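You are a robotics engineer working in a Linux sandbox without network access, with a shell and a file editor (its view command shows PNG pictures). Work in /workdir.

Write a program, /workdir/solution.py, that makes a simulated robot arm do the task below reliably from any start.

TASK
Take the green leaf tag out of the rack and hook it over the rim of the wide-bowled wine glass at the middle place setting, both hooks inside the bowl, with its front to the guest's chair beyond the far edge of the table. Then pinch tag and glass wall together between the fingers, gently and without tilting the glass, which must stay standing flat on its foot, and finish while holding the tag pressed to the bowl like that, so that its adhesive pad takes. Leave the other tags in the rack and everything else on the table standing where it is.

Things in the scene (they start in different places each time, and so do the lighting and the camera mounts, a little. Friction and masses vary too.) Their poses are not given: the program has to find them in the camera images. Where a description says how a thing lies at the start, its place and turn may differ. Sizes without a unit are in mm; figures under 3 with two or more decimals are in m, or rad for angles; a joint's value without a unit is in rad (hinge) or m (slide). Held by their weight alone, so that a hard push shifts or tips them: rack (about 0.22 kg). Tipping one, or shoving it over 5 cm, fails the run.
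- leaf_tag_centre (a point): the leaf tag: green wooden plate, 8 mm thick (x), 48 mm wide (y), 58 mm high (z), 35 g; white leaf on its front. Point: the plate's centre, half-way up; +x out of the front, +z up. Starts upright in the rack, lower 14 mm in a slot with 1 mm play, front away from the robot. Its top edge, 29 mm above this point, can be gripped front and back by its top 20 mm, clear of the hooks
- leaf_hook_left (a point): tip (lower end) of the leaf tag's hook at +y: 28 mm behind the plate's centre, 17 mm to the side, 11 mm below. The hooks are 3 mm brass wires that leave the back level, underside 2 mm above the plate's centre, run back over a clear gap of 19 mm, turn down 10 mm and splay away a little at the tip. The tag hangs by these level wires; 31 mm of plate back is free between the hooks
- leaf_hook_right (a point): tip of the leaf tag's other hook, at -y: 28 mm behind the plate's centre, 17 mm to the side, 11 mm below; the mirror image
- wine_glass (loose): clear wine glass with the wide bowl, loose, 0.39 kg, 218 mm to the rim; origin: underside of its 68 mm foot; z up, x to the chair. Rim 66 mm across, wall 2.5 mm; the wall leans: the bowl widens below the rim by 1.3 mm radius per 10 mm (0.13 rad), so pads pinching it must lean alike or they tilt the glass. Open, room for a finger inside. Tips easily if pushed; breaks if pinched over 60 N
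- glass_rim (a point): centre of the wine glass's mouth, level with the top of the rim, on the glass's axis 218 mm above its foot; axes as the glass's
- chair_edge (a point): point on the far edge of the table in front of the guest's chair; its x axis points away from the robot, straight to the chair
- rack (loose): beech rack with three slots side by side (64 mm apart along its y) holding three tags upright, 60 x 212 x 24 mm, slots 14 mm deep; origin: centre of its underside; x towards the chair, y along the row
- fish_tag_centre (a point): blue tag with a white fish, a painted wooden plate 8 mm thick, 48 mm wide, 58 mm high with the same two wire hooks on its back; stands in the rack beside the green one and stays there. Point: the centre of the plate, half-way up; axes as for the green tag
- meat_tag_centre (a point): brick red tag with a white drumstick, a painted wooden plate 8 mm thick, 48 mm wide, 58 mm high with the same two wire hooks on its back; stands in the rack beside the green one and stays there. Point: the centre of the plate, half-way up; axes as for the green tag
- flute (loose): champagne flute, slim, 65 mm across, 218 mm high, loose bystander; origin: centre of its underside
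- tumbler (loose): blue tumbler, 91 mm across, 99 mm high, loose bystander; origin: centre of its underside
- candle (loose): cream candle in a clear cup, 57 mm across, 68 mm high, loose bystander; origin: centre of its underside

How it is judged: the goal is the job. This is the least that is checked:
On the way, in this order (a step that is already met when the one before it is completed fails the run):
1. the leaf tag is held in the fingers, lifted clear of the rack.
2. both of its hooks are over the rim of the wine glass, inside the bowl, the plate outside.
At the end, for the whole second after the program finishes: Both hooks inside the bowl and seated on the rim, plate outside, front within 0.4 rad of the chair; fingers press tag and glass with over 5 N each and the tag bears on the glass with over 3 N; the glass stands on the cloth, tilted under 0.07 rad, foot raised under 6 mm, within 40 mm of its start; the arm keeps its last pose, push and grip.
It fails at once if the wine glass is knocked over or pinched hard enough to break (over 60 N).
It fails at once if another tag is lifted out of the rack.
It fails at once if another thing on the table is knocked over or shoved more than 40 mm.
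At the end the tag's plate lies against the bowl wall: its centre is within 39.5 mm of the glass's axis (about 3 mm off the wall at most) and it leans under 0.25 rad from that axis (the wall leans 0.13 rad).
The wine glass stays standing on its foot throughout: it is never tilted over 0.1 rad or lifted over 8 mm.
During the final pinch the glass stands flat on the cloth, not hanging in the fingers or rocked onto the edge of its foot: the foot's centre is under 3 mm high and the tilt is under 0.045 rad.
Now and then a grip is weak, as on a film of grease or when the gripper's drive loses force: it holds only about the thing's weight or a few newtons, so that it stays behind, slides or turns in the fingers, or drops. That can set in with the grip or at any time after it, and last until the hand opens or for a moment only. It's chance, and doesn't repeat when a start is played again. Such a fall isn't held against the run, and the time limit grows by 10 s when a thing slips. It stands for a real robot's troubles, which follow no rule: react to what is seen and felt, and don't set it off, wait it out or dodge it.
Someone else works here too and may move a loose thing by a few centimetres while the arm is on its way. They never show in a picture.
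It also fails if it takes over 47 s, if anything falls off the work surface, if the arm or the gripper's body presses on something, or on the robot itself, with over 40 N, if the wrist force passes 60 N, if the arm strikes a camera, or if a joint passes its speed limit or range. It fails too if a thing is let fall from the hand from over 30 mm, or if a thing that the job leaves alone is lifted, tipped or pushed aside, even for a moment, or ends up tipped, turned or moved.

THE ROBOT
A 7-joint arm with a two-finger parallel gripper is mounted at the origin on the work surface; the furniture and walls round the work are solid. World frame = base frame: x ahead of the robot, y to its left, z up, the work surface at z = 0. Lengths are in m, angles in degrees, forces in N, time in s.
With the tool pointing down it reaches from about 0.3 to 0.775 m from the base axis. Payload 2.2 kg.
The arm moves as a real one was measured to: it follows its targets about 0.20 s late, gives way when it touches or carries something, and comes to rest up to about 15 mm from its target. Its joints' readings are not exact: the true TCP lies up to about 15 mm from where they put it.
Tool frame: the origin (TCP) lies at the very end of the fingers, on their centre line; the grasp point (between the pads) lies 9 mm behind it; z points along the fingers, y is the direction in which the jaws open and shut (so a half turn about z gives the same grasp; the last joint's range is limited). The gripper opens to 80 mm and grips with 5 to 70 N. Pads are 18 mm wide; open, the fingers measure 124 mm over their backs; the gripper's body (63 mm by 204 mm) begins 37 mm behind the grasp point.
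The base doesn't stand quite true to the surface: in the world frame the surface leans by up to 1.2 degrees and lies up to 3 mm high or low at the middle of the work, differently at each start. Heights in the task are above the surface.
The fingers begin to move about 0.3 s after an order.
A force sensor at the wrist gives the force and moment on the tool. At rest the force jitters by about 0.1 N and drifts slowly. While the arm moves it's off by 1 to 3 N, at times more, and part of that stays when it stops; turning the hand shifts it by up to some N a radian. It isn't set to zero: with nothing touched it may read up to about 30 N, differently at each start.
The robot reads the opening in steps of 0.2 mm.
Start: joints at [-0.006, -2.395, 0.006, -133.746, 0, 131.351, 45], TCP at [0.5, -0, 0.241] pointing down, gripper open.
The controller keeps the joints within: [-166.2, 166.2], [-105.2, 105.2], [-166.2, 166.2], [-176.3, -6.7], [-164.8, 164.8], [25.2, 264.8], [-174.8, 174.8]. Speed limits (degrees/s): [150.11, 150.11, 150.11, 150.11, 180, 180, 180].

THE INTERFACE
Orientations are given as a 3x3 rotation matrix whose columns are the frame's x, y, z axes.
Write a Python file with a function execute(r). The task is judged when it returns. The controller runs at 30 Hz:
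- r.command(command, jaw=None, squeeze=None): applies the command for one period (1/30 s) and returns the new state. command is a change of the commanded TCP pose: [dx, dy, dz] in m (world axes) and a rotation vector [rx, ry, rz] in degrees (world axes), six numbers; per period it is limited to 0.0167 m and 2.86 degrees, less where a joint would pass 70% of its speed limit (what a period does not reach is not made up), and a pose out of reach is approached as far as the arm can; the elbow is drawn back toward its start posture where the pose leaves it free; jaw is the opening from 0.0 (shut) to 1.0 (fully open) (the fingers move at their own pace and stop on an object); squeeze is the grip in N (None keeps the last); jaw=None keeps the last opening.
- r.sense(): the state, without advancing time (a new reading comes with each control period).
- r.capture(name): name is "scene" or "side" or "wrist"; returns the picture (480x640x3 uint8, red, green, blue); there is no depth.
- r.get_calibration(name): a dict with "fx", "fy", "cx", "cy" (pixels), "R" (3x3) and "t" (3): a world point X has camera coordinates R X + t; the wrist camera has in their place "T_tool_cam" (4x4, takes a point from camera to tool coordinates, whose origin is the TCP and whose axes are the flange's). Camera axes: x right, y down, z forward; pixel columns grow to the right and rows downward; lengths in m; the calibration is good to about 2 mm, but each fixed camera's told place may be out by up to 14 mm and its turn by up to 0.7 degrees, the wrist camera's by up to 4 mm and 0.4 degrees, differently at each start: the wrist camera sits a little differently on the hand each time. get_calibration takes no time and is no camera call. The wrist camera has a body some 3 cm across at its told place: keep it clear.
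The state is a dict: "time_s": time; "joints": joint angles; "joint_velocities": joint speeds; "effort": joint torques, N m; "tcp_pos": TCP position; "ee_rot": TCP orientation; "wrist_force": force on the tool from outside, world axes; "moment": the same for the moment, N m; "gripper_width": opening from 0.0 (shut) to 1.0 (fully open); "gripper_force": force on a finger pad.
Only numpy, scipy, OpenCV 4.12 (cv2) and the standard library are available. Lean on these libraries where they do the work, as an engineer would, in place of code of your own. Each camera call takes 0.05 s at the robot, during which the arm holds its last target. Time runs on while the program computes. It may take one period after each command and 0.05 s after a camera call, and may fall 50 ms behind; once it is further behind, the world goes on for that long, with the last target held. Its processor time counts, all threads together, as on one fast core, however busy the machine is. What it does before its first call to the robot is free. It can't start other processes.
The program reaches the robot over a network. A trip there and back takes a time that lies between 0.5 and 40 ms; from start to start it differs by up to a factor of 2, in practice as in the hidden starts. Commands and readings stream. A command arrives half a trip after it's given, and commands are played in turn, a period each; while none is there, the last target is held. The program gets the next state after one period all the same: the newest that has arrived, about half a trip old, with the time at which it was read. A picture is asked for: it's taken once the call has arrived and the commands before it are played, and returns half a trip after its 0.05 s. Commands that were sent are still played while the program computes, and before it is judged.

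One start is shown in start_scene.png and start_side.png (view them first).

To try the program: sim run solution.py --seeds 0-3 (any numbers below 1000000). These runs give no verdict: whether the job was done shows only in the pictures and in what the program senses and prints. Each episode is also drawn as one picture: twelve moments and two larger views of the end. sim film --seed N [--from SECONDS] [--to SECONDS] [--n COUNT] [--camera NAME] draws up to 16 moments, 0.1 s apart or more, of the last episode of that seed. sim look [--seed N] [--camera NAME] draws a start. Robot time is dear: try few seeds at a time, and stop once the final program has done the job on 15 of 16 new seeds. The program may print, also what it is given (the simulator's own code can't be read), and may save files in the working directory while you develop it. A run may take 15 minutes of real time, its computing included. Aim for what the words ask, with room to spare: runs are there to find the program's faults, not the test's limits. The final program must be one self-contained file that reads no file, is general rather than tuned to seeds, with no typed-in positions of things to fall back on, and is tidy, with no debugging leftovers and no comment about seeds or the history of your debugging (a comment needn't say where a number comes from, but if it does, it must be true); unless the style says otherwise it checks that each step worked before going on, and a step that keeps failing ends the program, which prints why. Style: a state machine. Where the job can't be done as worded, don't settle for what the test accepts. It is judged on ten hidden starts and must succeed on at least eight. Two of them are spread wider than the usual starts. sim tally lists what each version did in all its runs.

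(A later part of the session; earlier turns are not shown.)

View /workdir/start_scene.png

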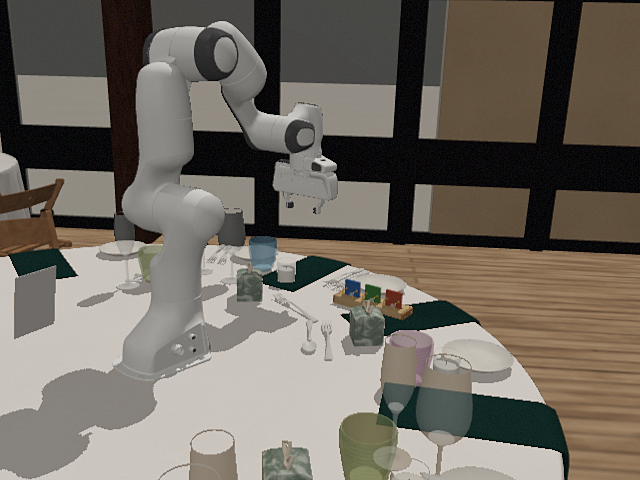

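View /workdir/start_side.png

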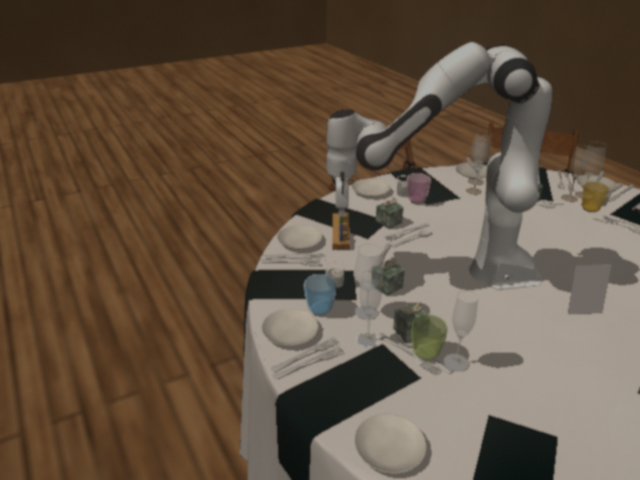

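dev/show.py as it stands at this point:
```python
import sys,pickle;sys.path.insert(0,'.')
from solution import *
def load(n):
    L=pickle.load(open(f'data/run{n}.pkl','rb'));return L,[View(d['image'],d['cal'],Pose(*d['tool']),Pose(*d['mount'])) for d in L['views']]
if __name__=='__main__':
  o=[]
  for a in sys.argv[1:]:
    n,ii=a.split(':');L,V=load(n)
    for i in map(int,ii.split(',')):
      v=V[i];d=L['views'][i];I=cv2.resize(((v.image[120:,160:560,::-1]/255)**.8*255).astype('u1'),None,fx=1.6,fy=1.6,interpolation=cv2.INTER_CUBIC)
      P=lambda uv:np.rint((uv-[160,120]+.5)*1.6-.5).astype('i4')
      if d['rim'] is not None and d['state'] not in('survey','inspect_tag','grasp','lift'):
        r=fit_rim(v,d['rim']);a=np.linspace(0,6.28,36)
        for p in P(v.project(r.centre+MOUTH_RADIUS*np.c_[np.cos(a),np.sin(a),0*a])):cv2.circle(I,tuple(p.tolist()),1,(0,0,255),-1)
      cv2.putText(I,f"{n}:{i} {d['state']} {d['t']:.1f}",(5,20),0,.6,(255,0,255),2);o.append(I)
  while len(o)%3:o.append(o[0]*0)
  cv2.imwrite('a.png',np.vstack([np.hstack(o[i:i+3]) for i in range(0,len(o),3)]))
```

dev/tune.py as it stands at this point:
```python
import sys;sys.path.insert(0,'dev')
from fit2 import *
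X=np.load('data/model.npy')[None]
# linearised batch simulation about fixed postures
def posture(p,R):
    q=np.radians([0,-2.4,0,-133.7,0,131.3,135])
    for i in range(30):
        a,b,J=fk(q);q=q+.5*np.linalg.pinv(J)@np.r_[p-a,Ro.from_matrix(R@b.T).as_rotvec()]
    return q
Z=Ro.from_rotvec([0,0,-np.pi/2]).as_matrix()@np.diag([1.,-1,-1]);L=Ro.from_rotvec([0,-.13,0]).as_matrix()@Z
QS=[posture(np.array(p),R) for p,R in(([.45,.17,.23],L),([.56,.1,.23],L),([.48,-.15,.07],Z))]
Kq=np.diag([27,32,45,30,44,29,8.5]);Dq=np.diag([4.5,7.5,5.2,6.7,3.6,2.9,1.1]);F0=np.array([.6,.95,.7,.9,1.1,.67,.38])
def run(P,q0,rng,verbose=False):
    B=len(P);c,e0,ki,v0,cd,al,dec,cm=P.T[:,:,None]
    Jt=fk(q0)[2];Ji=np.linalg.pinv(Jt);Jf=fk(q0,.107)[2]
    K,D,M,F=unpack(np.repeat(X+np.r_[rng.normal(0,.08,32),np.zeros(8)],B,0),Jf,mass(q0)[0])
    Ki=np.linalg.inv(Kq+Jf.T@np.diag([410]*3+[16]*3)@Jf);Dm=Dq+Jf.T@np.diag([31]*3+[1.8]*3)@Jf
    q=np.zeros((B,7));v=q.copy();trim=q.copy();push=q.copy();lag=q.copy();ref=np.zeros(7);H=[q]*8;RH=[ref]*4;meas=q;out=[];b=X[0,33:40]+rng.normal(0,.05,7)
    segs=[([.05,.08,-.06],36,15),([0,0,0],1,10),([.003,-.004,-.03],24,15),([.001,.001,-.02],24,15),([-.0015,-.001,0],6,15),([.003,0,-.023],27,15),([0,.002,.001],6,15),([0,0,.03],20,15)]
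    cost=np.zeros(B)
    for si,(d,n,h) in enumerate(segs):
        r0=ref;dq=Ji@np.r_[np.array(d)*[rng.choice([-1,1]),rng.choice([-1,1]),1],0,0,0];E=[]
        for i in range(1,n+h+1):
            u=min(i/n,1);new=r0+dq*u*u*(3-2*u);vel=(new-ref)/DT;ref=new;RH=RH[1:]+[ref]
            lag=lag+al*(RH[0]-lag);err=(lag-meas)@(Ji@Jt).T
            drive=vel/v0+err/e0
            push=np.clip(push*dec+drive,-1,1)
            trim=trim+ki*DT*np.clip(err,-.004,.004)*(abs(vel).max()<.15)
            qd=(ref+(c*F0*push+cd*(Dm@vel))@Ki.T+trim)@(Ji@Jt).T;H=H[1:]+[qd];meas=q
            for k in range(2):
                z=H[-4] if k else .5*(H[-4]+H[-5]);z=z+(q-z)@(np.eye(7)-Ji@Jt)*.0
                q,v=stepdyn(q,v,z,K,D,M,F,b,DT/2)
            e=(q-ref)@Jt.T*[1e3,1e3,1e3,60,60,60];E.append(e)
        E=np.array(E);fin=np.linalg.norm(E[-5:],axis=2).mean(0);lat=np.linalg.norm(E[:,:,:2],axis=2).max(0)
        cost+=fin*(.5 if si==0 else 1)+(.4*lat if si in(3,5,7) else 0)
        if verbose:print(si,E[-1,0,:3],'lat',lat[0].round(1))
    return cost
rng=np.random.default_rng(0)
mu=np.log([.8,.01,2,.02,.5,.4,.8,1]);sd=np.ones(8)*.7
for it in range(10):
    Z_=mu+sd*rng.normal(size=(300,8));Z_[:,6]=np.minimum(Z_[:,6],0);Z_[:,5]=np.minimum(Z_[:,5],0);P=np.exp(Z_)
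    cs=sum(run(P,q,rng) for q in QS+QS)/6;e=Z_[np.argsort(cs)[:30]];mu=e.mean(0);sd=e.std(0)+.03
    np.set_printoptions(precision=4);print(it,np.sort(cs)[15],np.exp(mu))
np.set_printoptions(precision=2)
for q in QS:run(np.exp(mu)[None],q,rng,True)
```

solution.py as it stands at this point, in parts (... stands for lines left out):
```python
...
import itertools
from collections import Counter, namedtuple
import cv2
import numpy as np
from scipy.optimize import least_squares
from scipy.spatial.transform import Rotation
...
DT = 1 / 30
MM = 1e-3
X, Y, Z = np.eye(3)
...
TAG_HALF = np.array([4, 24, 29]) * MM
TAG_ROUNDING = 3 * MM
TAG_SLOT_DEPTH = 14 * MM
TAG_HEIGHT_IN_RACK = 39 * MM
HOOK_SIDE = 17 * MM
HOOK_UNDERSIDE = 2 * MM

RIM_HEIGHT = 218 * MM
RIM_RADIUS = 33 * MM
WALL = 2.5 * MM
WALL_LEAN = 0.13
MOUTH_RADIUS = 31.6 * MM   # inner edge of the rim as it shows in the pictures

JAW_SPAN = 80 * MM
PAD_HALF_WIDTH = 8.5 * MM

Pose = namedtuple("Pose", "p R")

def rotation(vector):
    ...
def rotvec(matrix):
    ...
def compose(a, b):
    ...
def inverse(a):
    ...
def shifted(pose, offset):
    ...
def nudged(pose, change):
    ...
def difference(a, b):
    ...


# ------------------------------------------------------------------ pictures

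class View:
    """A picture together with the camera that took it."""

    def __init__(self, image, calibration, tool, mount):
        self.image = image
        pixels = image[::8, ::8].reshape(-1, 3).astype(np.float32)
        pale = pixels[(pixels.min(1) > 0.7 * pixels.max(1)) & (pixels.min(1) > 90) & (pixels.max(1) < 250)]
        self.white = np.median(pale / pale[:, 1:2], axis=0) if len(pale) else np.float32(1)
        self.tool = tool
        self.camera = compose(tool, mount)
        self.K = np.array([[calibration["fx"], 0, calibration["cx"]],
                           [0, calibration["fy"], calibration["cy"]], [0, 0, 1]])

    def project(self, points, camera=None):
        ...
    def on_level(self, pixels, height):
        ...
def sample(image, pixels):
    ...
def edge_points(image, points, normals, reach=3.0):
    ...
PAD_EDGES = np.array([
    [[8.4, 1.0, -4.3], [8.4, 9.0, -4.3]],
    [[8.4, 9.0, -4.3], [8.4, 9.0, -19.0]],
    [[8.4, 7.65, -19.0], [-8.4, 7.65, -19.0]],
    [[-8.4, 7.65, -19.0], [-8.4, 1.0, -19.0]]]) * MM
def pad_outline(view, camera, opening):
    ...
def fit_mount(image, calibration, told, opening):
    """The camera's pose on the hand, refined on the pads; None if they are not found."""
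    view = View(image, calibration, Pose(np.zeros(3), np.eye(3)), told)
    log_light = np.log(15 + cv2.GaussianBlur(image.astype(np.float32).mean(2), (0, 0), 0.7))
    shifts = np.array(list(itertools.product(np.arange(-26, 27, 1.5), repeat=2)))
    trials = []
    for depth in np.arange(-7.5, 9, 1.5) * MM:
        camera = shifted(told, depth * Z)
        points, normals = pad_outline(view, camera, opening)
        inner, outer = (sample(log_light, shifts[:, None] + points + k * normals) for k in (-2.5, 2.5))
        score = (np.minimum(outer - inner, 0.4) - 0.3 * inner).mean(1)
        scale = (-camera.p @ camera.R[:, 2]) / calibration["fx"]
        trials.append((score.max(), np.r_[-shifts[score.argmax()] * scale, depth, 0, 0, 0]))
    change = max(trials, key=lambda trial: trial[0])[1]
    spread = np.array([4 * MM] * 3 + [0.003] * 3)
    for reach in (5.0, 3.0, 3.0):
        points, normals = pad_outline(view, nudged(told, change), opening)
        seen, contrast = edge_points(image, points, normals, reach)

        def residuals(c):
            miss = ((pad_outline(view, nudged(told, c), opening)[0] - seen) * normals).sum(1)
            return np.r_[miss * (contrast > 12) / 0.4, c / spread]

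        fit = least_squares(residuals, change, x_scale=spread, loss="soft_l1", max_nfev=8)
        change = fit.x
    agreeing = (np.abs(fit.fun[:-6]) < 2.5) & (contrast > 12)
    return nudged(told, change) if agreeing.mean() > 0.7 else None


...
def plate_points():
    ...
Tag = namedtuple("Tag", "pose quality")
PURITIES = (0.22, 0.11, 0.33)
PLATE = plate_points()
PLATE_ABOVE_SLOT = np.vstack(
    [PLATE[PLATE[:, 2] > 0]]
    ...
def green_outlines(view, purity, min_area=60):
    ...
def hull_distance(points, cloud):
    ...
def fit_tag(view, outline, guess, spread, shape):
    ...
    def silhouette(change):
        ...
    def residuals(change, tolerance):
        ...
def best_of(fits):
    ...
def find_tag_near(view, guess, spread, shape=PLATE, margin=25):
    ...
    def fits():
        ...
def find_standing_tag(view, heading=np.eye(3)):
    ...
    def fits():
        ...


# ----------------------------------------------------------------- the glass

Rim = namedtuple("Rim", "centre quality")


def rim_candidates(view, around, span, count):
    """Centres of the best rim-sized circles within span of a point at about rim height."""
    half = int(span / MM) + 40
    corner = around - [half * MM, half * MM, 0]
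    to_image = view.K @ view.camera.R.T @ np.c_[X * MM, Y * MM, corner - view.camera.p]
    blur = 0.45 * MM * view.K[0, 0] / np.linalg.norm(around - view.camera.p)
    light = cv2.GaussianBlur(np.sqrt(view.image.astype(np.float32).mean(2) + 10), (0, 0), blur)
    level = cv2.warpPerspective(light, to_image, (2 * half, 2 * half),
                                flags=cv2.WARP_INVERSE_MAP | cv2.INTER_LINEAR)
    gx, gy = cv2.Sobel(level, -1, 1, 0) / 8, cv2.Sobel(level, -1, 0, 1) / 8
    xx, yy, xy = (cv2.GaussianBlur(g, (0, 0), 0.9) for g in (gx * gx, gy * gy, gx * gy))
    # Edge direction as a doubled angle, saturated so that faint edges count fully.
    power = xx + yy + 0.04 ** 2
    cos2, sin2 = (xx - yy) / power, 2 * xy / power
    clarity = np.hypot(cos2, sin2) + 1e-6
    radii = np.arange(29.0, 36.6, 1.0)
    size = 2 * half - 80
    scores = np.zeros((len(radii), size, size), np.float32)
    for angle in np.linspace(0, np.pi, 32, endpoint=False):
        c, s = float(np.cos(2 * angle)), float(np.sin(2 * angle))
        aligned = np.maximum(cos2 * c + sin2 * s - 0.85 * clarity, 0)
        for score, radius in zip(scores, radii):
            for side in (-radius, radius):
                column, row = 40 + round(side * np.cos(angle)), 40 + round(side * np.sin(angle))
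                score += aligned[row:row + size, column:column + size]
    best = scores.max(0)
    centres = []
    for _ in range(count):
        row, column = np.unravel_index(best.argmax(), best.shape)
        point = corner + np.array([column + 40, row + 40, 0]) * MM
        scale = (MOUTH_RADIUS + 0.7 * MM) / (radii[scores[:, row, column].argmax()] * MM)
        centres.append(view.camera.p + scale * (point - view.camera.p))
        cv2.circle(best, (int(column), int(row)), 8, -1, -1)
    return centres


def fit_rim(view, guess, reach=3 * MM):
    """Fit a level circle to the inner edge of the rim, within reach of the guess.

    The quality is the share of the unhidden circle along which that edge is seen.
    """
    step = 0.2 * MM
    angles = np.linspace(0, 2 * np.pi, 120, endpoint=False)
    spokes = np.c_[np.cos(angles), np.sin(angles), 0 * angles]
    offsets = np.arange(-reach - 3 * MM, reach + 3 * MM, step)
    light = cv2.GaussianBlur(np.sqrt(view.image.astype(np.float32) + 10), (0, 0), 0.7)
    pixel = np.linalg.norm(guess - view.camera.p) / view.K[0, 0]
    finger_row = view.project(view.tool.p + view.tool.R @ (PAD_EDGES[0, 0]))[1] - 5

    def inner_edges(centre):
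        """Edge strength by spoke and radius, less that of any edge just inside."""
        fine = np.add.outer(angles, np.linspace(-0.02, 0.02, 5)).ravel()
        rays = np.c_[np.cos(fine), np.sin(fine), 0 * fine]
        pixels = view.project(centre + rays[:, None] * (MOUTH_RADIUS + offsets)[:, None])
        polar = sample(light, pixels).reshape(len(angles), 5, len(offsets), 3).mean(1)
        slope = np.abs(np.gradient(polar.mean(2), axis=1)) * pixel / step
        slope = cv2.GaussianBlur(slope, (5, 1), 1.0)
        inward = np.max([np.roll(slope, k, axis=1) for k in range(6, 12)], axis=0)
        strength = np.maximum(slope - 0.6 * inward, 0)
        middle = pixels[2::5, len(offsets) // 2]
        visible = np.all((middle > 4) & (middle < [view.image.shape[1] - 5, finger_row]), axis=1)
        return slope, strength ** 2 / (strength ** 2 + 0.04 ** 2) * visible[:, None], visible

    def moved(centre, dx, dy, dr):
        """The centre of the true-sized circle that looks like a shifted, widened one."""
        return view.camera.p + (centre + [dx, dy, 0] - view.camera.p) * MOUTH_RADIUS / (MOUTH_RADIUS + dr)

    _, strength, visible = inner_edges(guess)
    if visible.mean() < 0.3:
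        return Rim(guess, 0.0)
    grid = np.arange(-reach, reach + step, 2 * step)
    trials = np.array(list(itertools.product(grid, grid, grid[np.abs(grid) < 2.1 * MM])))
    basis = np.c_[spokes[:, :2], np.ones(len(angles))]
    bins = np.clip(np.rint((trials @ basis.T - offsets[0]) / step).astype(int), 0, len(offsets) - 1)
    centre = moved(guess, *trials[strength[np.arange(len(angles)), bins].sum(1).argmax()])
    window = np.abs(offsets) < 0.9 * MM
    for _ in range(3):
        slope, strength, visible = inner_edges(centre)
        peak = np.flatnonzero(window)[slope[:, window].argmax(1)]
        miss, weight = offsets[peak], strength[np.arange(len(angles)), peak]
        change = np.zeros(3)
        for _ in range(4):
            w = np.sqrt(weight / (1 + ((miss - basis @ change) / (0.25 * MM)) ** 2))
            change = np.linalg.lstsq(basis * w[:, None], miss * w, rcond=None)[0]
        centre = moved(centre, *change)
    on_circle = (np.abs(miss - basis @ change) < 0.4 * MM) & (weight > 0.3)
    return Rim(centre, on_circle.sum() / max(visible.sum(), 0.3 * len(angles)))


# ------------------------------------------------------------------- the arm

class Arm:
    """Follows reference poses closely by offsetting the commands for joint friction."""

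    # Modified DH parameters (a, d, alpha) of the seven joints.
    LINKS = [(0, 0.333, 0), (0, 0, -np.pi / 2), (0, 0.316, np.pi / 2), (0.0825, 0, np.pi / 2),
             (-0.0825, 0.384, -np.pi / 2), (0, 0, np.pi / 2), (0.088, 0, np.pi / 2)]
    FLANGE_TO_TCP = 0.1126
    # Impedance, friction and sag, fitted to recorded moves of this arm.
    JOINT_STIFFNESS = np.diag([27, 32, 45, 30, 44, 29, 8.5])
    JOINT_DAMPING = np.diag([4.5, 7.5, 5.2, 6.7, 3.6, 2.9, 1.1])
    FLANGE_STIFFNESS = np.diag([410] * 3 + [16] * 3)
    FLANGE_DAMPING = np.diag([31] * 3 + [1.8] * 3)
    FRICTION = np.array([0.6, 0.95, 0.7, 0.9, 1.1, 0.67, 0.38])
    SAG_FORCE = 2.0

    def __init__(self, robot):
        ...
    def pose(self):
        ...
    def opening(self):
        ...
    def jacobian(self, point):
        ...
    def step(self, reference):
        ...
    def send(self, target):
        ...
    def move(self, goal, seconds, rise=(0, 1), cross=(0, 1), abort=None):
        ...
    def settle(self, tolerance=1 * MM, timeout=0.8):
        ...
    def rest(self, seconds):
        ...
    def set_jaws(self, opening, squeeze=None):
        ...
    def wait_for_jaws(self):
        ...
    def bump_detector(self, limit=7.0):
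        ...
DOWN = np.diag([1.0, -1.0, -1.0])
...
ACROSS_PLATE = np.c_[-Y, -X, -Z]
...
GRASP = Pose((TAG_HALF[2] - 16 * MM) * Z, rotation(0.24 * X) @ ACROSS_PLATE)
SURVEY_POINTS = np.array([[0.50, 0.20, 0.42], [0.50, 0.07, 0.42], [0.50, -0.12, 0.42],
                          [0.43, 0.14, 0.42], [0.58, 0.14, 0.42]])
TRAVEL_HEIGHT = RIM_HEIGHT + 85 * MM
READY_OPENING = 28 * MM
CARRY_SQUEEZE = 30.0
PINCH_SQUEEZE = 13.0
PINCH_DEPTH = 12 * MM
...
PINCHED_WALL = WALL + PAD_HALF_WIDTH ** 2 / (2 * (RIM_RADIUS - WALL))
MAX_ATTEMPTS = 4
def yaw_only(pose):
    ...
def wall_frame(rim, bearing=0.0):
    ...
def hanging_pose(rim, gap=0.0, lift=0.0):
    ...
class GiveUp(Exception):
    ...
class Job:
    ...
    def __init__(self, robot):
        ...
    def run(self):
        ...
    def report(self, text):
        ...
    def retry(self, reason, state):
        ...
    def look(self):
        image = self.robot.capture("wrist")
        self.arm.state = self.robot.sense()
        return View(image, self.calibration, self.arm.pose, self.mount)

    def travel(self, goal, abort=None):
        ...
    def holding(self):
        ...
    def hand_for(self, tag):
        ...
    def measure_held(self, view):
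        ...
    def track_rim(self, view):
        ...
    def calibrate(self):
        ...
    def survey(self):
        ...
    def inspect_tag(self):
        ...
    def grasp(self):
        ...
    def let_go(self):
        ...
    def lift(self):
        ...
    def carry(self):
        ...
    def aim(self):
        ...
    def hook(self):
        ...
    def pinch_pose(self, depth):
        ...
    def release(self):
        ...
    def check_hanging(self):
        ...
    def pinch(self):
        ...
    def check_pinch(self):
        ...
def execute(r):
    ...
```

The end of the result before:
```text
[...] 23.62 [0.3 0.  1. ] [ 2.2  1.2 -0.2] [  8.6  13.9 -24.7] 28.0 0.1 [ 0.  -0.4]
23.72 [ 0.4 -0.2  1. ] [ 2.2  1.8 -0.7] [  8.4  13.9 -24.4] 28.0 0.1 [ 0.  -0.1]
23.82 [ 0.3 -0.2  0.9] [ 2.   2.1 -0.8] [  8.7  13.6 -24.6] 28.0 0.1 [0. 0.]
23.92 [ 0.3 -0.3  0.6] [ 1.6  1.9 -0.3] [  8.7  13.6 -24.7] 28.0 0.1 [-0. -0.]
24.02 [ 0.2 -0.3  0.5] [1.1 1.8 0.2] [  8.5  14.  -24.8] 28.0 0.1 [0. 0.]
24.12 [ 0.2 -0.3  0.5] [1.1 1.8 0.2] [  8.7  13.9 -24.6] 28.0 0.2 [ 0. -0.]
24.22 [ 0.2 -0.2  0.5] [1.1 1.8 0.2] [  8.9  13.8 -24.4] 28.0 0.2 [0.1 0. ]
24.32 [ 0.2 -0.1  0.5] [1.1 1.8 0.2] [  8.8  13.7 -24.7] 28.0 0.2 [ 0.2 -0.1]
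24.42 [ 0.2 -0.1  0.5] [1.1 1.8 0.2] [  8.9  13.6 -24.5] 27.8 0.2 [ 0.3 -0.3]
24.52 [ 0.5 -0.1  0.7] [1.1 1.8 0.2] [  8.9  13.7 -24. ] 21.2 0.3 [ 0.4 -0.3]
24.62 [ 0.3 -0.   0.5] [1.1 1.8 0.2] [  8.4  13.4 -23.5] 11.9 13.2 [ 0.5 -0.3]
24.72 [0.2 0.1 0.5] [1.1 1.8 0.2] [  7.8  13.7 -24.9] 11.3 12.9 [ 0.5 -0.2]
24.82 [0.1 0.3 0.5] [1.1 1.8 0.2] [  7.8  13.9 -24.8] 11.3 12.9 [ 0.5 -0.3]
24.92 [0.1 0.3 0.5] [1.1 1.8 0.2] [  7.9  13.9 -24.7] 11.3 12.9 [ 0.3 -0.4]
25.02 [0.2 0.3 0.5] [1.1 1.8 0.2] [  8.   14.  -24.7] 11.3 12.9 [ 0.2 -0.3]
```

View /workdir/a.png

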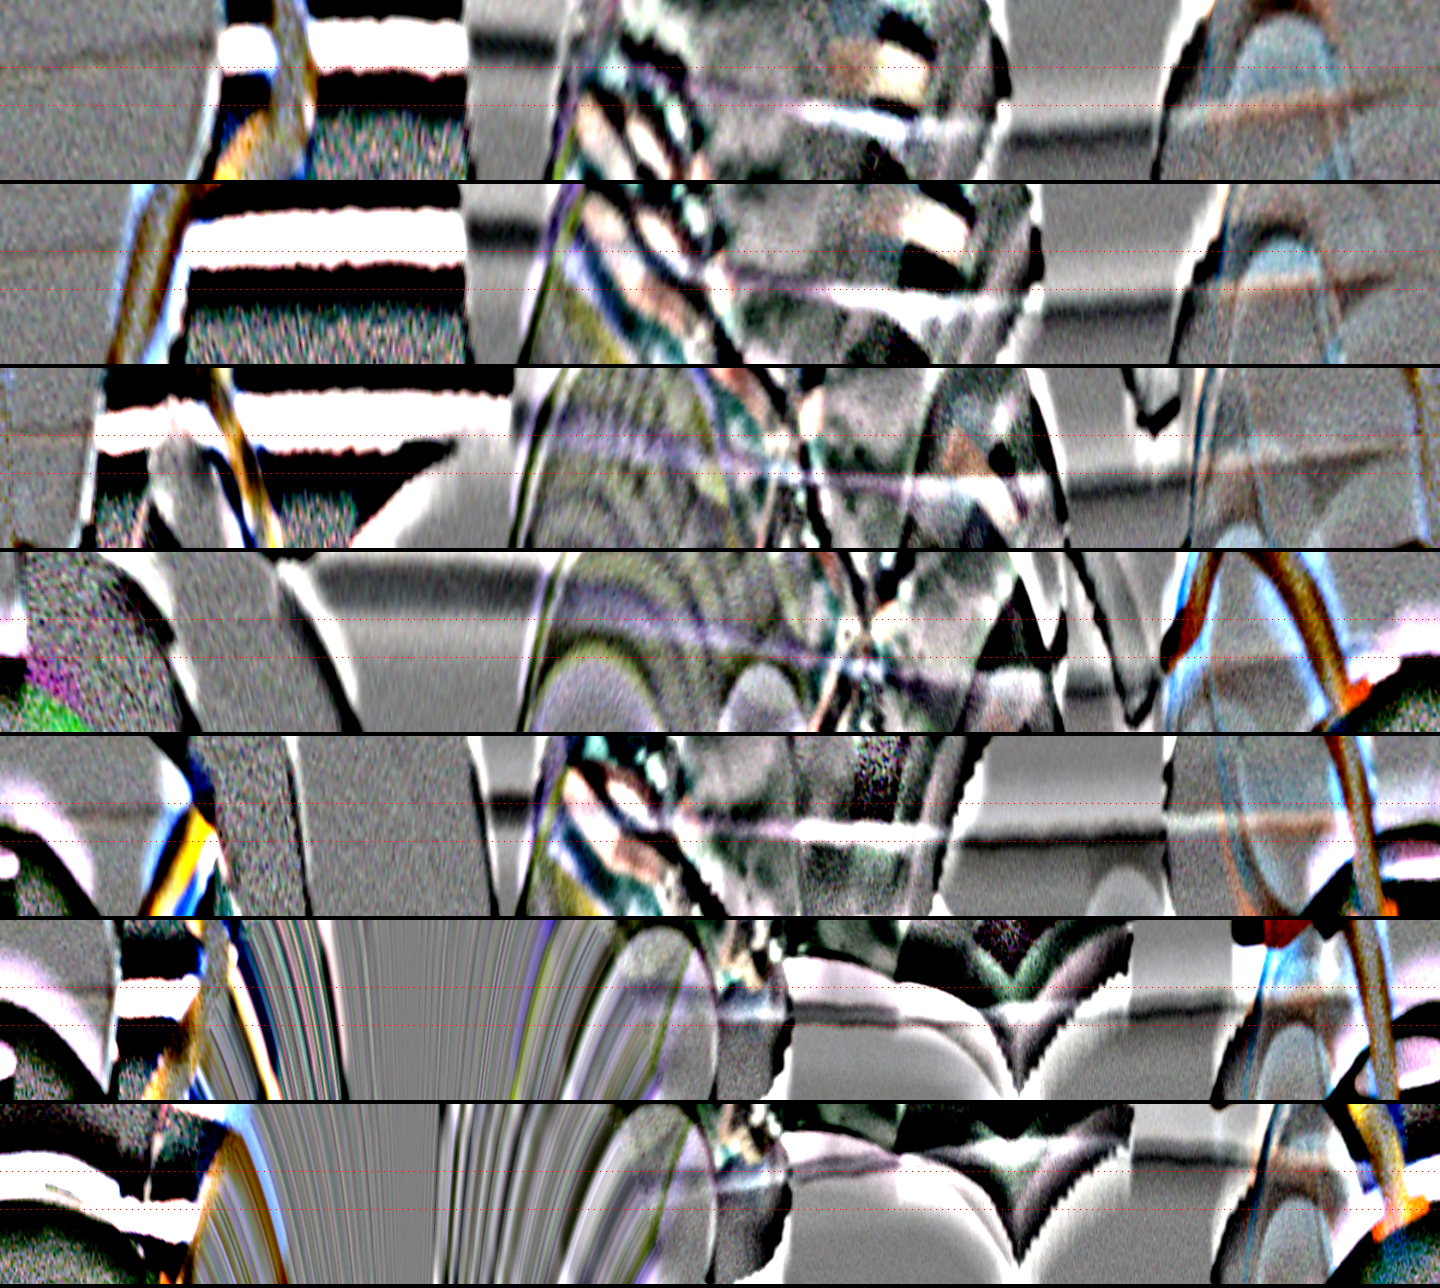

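```bash
cd /workdir; python3 - <<'E'
s=open('solution.py').read()
a=s.index('def fit_rim');b=s.index('# ------------------------------------------------------------------- the arm')
s=s[:a]+'''def fit_rim(view, guess, reach=3 * MM):
    """Fit a level circle to the band that the glass's lip makes, within reach of the guess.

    The quality is the share of the unhidden circle along which the band is seen.
    """
    step = 0.2 * MM
    angles = np.linspace(0, 2 * np.pi, 120, endpoint=False)
    fine = np.add.outer(angles, np.linspace(-0.02, 0.02, 5))
    spokes = np.stack([np.cos(fine), np.sin(fine), 0 * fine], axis=-1)
    basis = np.c_[spokes[:, 2, :2], np.ones(len(angles))]
    offsets = np.arange(-reach - 3 * MM, reach + 3 * MM, step)
    every = np.arange(len(angles))
    light = np.sqrt(view.image.astype(np.float32) + 10)
    finger_row = view.project(shifted(view.tool, PAD_EDGES[0, 0]).p)[1] - 4

    def band_response(centre):
        """Response by spoke and offset, each spoke's stretch, and which spokes are in view."""
        ring = centre + LIP_RADIUS * spokes[:, 2]
        sight = ring - view.camera.p
        # Seen at a slant, the round lip covers a wider band of the level plane.
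        stretch = np.hypot(1, (sight * spokes[:, 2]).sum(1) / sight[:, 2])
        radii = LIP_RADIUS + np.outer(stretch, offsets)
        pixels = view.project(centre + spokes[:, :, None] * radii[:, None, :, None])
        polar = sample(light, pixels.reshape(-1, len(offsets), 2)).reshape(len(angles), 5, -1, 3).mean(1)
        band, beside = cv2.blur(polar, (7, 1)), cv2.blur(polar, (5, 1))
        inward, outward = band - np.roll(beside, 6, axis=1), band - np.roll(beside, -6, axis=1)
        a, b = np.linalg.norm(inward, axis=2), np.linalg.norm(outward, axis=2)
        ridge = np.maximum((inward * outward).sum(2), 0) / (np.maximum(a, b) + 1e-6)
        # Where the wall shows just outside the lip, the band is a step and not a ridge.
        response = 0.5 * a + ridge
        column, row = view.project(ring).T
        in_frame = (column > 4) & (column < view.image.shape[1] - 5) & (row > 4) & (row < view.image.shape[0] - 5)
        return response, stretch, in_frame & ~(finger_shadow(view, ring) & (row > finger_row))

    def trust(response):
        """Saturating weight of a response, so far as it is the strongest around."""
        strongest = cv2.dilate(response, np.ones((1, 17), np.uint8))
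        return response ** 2 / (strongest ** 2 + 0.15 ** 2)

    def moved(centre, dx, dy, dr):
        """The centre of the true-sized circle that looks like a shifted, widened one."""
        return view.camera.p + (centre + [dx, dy, 0] - view.camera.p) * LIP_RADIUS / (LIP_RADIUS + dr)

    response, stretch, visible = band_response(guess)
    if visible.mean() < 0.3:
        return Rim(guess, 0.0)
    grid = np.arange(-reach, reach + step, 2 * step)
    trials = np.array(list(itertools.product(grid, grid, grid[np.abs(grid) < 2.1 * MM])))
    bins = np.rint((trials @ basis.T / stretch - offsets[0]) / step).astype(int)
    votes = trust(response)[every, np.clip(bins, 0, len(offsets) - 1)] @ visible
    centre = moved(guess, *trials[votes.argmax()])
    window = np.flatnonzero(np.abs(offsets) < 0.9 * MM)
    for _ in range(3):
        response, stretch, visible = band_response(centre)
        peak = window[response[:, window].argmax(1)]
        miss, weight = offsets[peak] * stretch, trust(response)[every, peak] * visible
        change = np.zeros(3)
        for _ in range(4):
            w = np.sqrt(weight / (1 + ((miss - basis @ change) / (0.35 * MM)) ** 2))
            change = np.linalg.lstsq(basis * w[:, None], miss * w, rcond=None)[0]
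        centre = moved(centre, *change)
    on_circle = (np.abs(miss - basis @ change) < 0.45 * MM * stretch) & (weight > 0.4)
    return Rim(centre, on_circle.sum() / visible.sum())


'''+s[b:]
s=s.replace('''def rim_candidates(''','''def finger_shadow(view, points):
    """Which points lie in the picture's columns that the fingers cover, row by row."""
    column, row = view.project(points).T
    tip = view.project(view.tool.p)
    half_width = view.K[0, 0] * (view.opening / 2 + 16 * MM) / np.linalg.norm(view.tool.p - view.camera.p)
    return np.abs(column - tip[0]) < half_width + np.maximum(row - tip[1], 0) * 1.3


def rim_candidates(''')
s=s.replace("MOUTH_RADIUS = 31.6 * MM   # inner edge of the rim as it shows in the pictures","LIP_RADIUS = 32.0 * MM   # middle of the lip as it shows in the pictures").replace("(MOUTH_RADIUS + 0.7 * MM)","LIP_RADIUS")
s=s.replace("def __init__(self, image, calibration, tool, mount):","def __init__(self, image, calibration, tool, mount, opening):").replace("        self.tool = tool\n","        self.tool = tool\n        self.opening = opening\n").replace("np.eye(3)), told)","np.eye(3)), told, opening)").replace("self.arm.pose, self.mount)","self.arm.pose, self.mount, self.arm.opening)")
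open('solution.py','w').write(s)
s=open('dev/show.py').read().replace("Pose(*d['mount']))","Pose(*d['mount']),d['s']['gripper_width']*.08)").replace("MOUTH","LIP").replace("r=fit_rim(v,d['rim'])","r=fit_rim(v,L['views'][min(i+1,len(V)-1)]['rim'])")
s=s.replace("      cv2.putText","""      T=None
      if d['state'] in('lift','aim','hook'):T=find_tag_near(v,compose(v.tool,Pose(*d['held'])),np.array([0.3 * MM, 3 * MM, 4 * MM, 0.12, 0.004, 0.004]),margin=12)
      elif d['state'] in('inspect_tag','grasp'):T=Tag(Pose(*L['views'][i+1]['tag']),0)
      elif d['state']!='survey':T=find_tag_near(v,hanging_pose(d['rim']),np.array([2 * MM, 3 * MM, 1.5 * MM, 0.03, 0.08, 0.08]))
      if T:
        T=T.pose;cv2.polylines(I,[cv2.convexHull(P(v.project(T.p+PLATE@T.R.T)))],True,(255,255,0))
        for y in(-17,17):cv2.polylines(I,[P(v.project(T.p+np.array([[-4,y,3.5],[-24.5,y,3.5],[-24.5,y,-6.5],[-28,y,-11]])*MM@T.R.T))],False,(255,0,255))
      cv2.putText""")
open('dev/show.py','w').write(s)
E
cat > dev/t4.py <<'E'
import sys;sys.path.insert(0,'dev')
from show import *
import solution
np.set_printoptions(precision=1,suppress=True,linewidth=200)
L,V=load(0)
for R in(31.5,32,32.5):
  solution.LIP_RADIUS=R*1e-3;print(R)
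  for i in (0,1,6,7,8,9,10,11,12):
    r=fit_rim(V[i],np.array([.4095,.168,.227]) if i>1 else np.array([.411,.159,.221]));print(i,r.centre*1e3,round(r.quality,2),round(np.linalg.norm(r.centre-V[i].camera.p)*1e3))
E
python3 dev/t4.py; python3 dev/show.py 0:2,3,4,6,8,9,10,11,12
```

View /workdir/a.png

```text
31.5
0 [416.6 160.7 231.8] 0.78 322
1 [415.4 154.6 228.5] 0.87 337
6 [409.2 163.7 230.3] 0.68 174
7 [409.6 164.4 230.3] 0.67 156
8 [409.3 164.9 229.6] 0.63 139
9 [409.  163.2 229.5] 0.45 125
10 [409.9 165.5 230.6] 0.65 125
11 [409.9 166.6 230.7] 0.74 108
12 [407.3 174.3 221.6] 0.68 117
32
0 [414.  160.2 227.3] 0.78 327
1 [412.8 156.  224. ] 0.87 343
6 [408.9 165.4 228.1] 0.71 177
7 [409.2 166.  228.4] 0.6 159
8 [409.4 167.3 227.3] 0.62 142
9 [408.8 164.6 228.3] 0.45 127
10 [409.7 166.8 229. ] 0.63 127
11 [409.4 167.8 229.3] 0.72 110
12 [406.8 175.5 220.5] 0.66 119
32.5
0 [411.5 159.8 222.9] 0.78 332
1 [410.2 157.5 219.5] 0.88 348
6 [408.7 167.1 225.9] 0.72 180
7 [409.  167.5 226.6] 0.66 161
8 [408.7 168.2 226.4] 0.62 144
9 [408.4 166.4 226.8] 0.46 129
10 [409.6 167.9 227.6] 0.71 129
11 [409.  168.9 228.1] 0.74 112
12 [410.  171.3 223.1] 0.42 114
```

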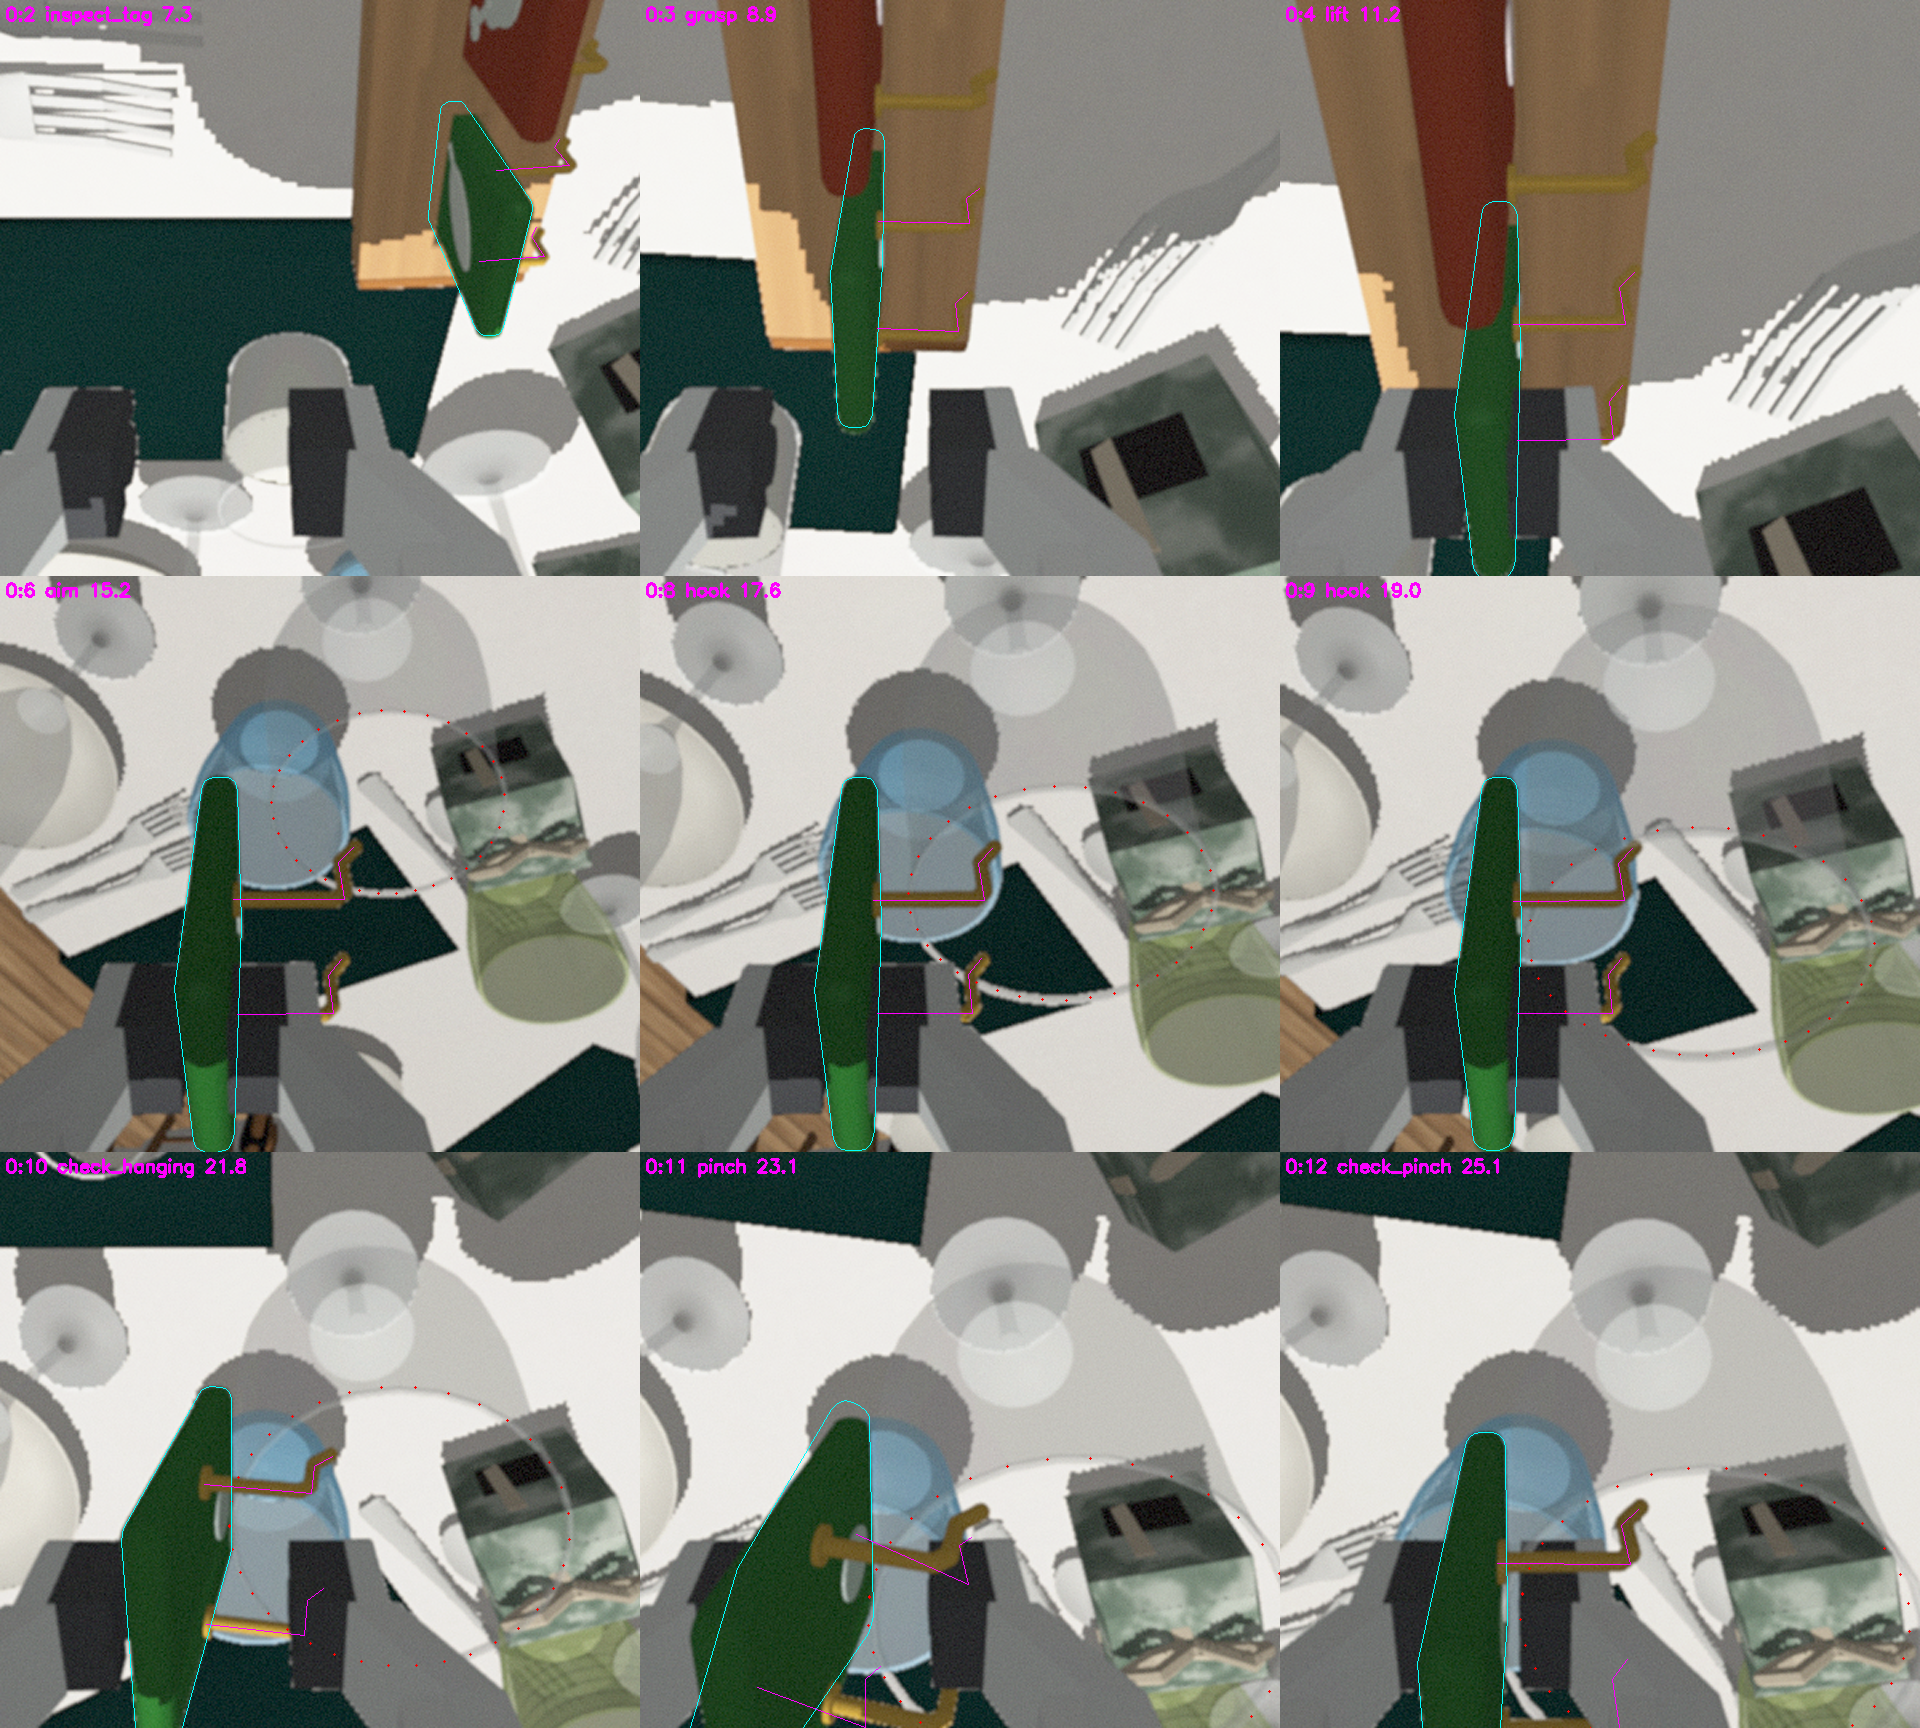

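```bash
cd /workdir; python3 - <<'E'
s=open('dev/tune.py').read()
s=s.replace("c,e0,ki,v0,cd,al,dec,cm=P.T","c,e0,ki,v0,cd,al,dec,cm,cdr,kv=P.T")
s=s.replace("    cost=np.zeros(B)","    cost=np.zeros(B);N=np.linalg.svd(Jt)[2][-1];rate=np.radians(rng.choice([0,0,1,2,4,-1,-2]));nul=0;vm=q.copy()")
s=s.replace("drive=vel/v0+err/e0","drive=vel/v0+(err+kv*.1*(vel-vm)*(abs(vel).max()==0))/e0;sc=np.ones((B,7));sc[:,[0,2]]=np.where(((vm[:,0]*vm[:,2]<0)&(np.minimum(abs(vm[:,0]),abs(vm[:,2]))>.005))[:,None],cdr,cm);nul+=rate*DT")
s=s.replace("c*F0*push+","c*F0*push*sc+").replace("@(Ji@Jt).T;H=H[1:]+[qd];meas=q","@(Ji@Jt).T+nul*N;H=H[1:]+[qd];meas=q;vm=v")
s=s.replace("np.log([.8,.01,2,.02,.5,.4,.8,1]);sd=np.ones(8)*.7","np.log([.95,.003,1.6,.013,.5,.25,.3,.7,.4,.5]);sd=np.ones(10)*.6").replace("(300,8)","(300,10)").replace("for q in QS+QS)/6","for q in QS*3)/9").replace("range(10):\n    Z_","range(12):\n    Z_")
s=s.replace("for q in QS:run(","print('old',sum(run(np.array([[.95,.0026,1.6,.013,.5,.25,.3,1,1,0],np.exp(mu)]),q,rng) for q in QS*6)/18)\nfor q in QS:run(")
open('dev/tune.py','w').write(s)
E
python3 dev/tune.py
```

```text
0 10.562825135537135 [0.9986 0.003  1.5314 0.0107 0.4761 0.2783 0.2171 0.5995 0.3679 0.6154]
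1 8.70439105276245 [1.0865 0.0026 1.5073 0.0113 0.5231 0.2886 0.218  0.5585 0.3012 0.6416]
2 9.15365050288891 [1.1132 0.0026 1.6456 0.014  0.6197 0.2775 0.2102 0.4845 0.2613 0.7469]
3 8.498232461835636 [1.1468 0.0024 1.719  0.0149 0.6242 0.2675 0.1986 0.4081 0.233  0.8112]
4 6.854101789861963 [1.1331 0.0024 1.7438 0.0125 0.6547 0.2961 0.202  0.3767 0.2238 0.9244]
5 7.168623579725158 [1.1479 0.002  1.67   0.0136 0.6297 0.2909 0.2047 0.3479 0.211  1.0258]
6 7.548192455212373 [1.1355 0.0017 1.5377 0.0157 0.6764 0.2874 0.1837 0.3508 0.2103 1.0969]
7 7.427857210708266 [1.1298 0.0016 1.6194 0.017  0.6923 0.2723 0.178  0.3435 0.2151 1.0958]
8 7.126329965178788 [1.164  0.0015 1.8067 0.0145 0.6967 0.2823 0.1663 0.3705 0.2021 1.355 ]
9 7.811191875906813 [1.1652 0.0014 1.7219 0.0166 0.6814 0.2862 0.1508 0.3455 0.1917 1.4466]
10 6.923940456275776 [1.1356 0.0013 1.7908 0.0149 0.6701 0.2989 0.1537 0.3582 0.1642 1.3374]
11 7.308980154943113 [1.1561 0.0013 1.7815 0.0129 0.6624 0.2982 0.1687 0.3886 0.1298 1.4149]
old [12.04  7.22]
0 [-0.82  1.   -0.86] lat 15.3
1 [-0.32  0.56 -0.77] lat 1.2
2 [-0.41  0.26 -0.41] lat 1.5
3 [ 0.03 -0.09  0.1 ] lat 0.7
4 [0.3  0.07 0.05] lat 1.3
5 [-0.34  0.16 -0.07] lat 0.7
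6 [ 0.28 -0.    0.08] lat 1.9
7 [-0.3  -0.58 -0.47] lat 0.8
0 [ 0.01 -0.22 -0.91] lat 16.2
1 [ 0.36  0.08 -0.06] lat 0.5
2 [ 0.13  0.26 -0.29] lat 2.4
3 [ 0.08 -0.3  -0.28] lat 0.7
4 [-0.    0.37  0.32] lat 1.6
5 [ 0.04 -0.22 -0.03] lat 0.8
6 [ 0.02  0.42 -0.07] lat 1.6
7 [-0.41 -0.58 -0.2 ] lat 0.7
0 [-1.07  1.76 -1.72] lat 20.0
1 [-0.13  1.5  -0.65] lat 2.1
2 [-0.16  0.54 -0.46] lat 2.3
3 [ 0.    0.84 -0.35] lat 1.8
4 [ 0.51  0.4  -0.01] lat 1.9
5 [ 0.23  0.87 -0.23] lat 1.5
6 [-0.59 -0.68 -0.28] lat 2.5
7 [-0.1  -0.67  0.08] lat 1.7
```

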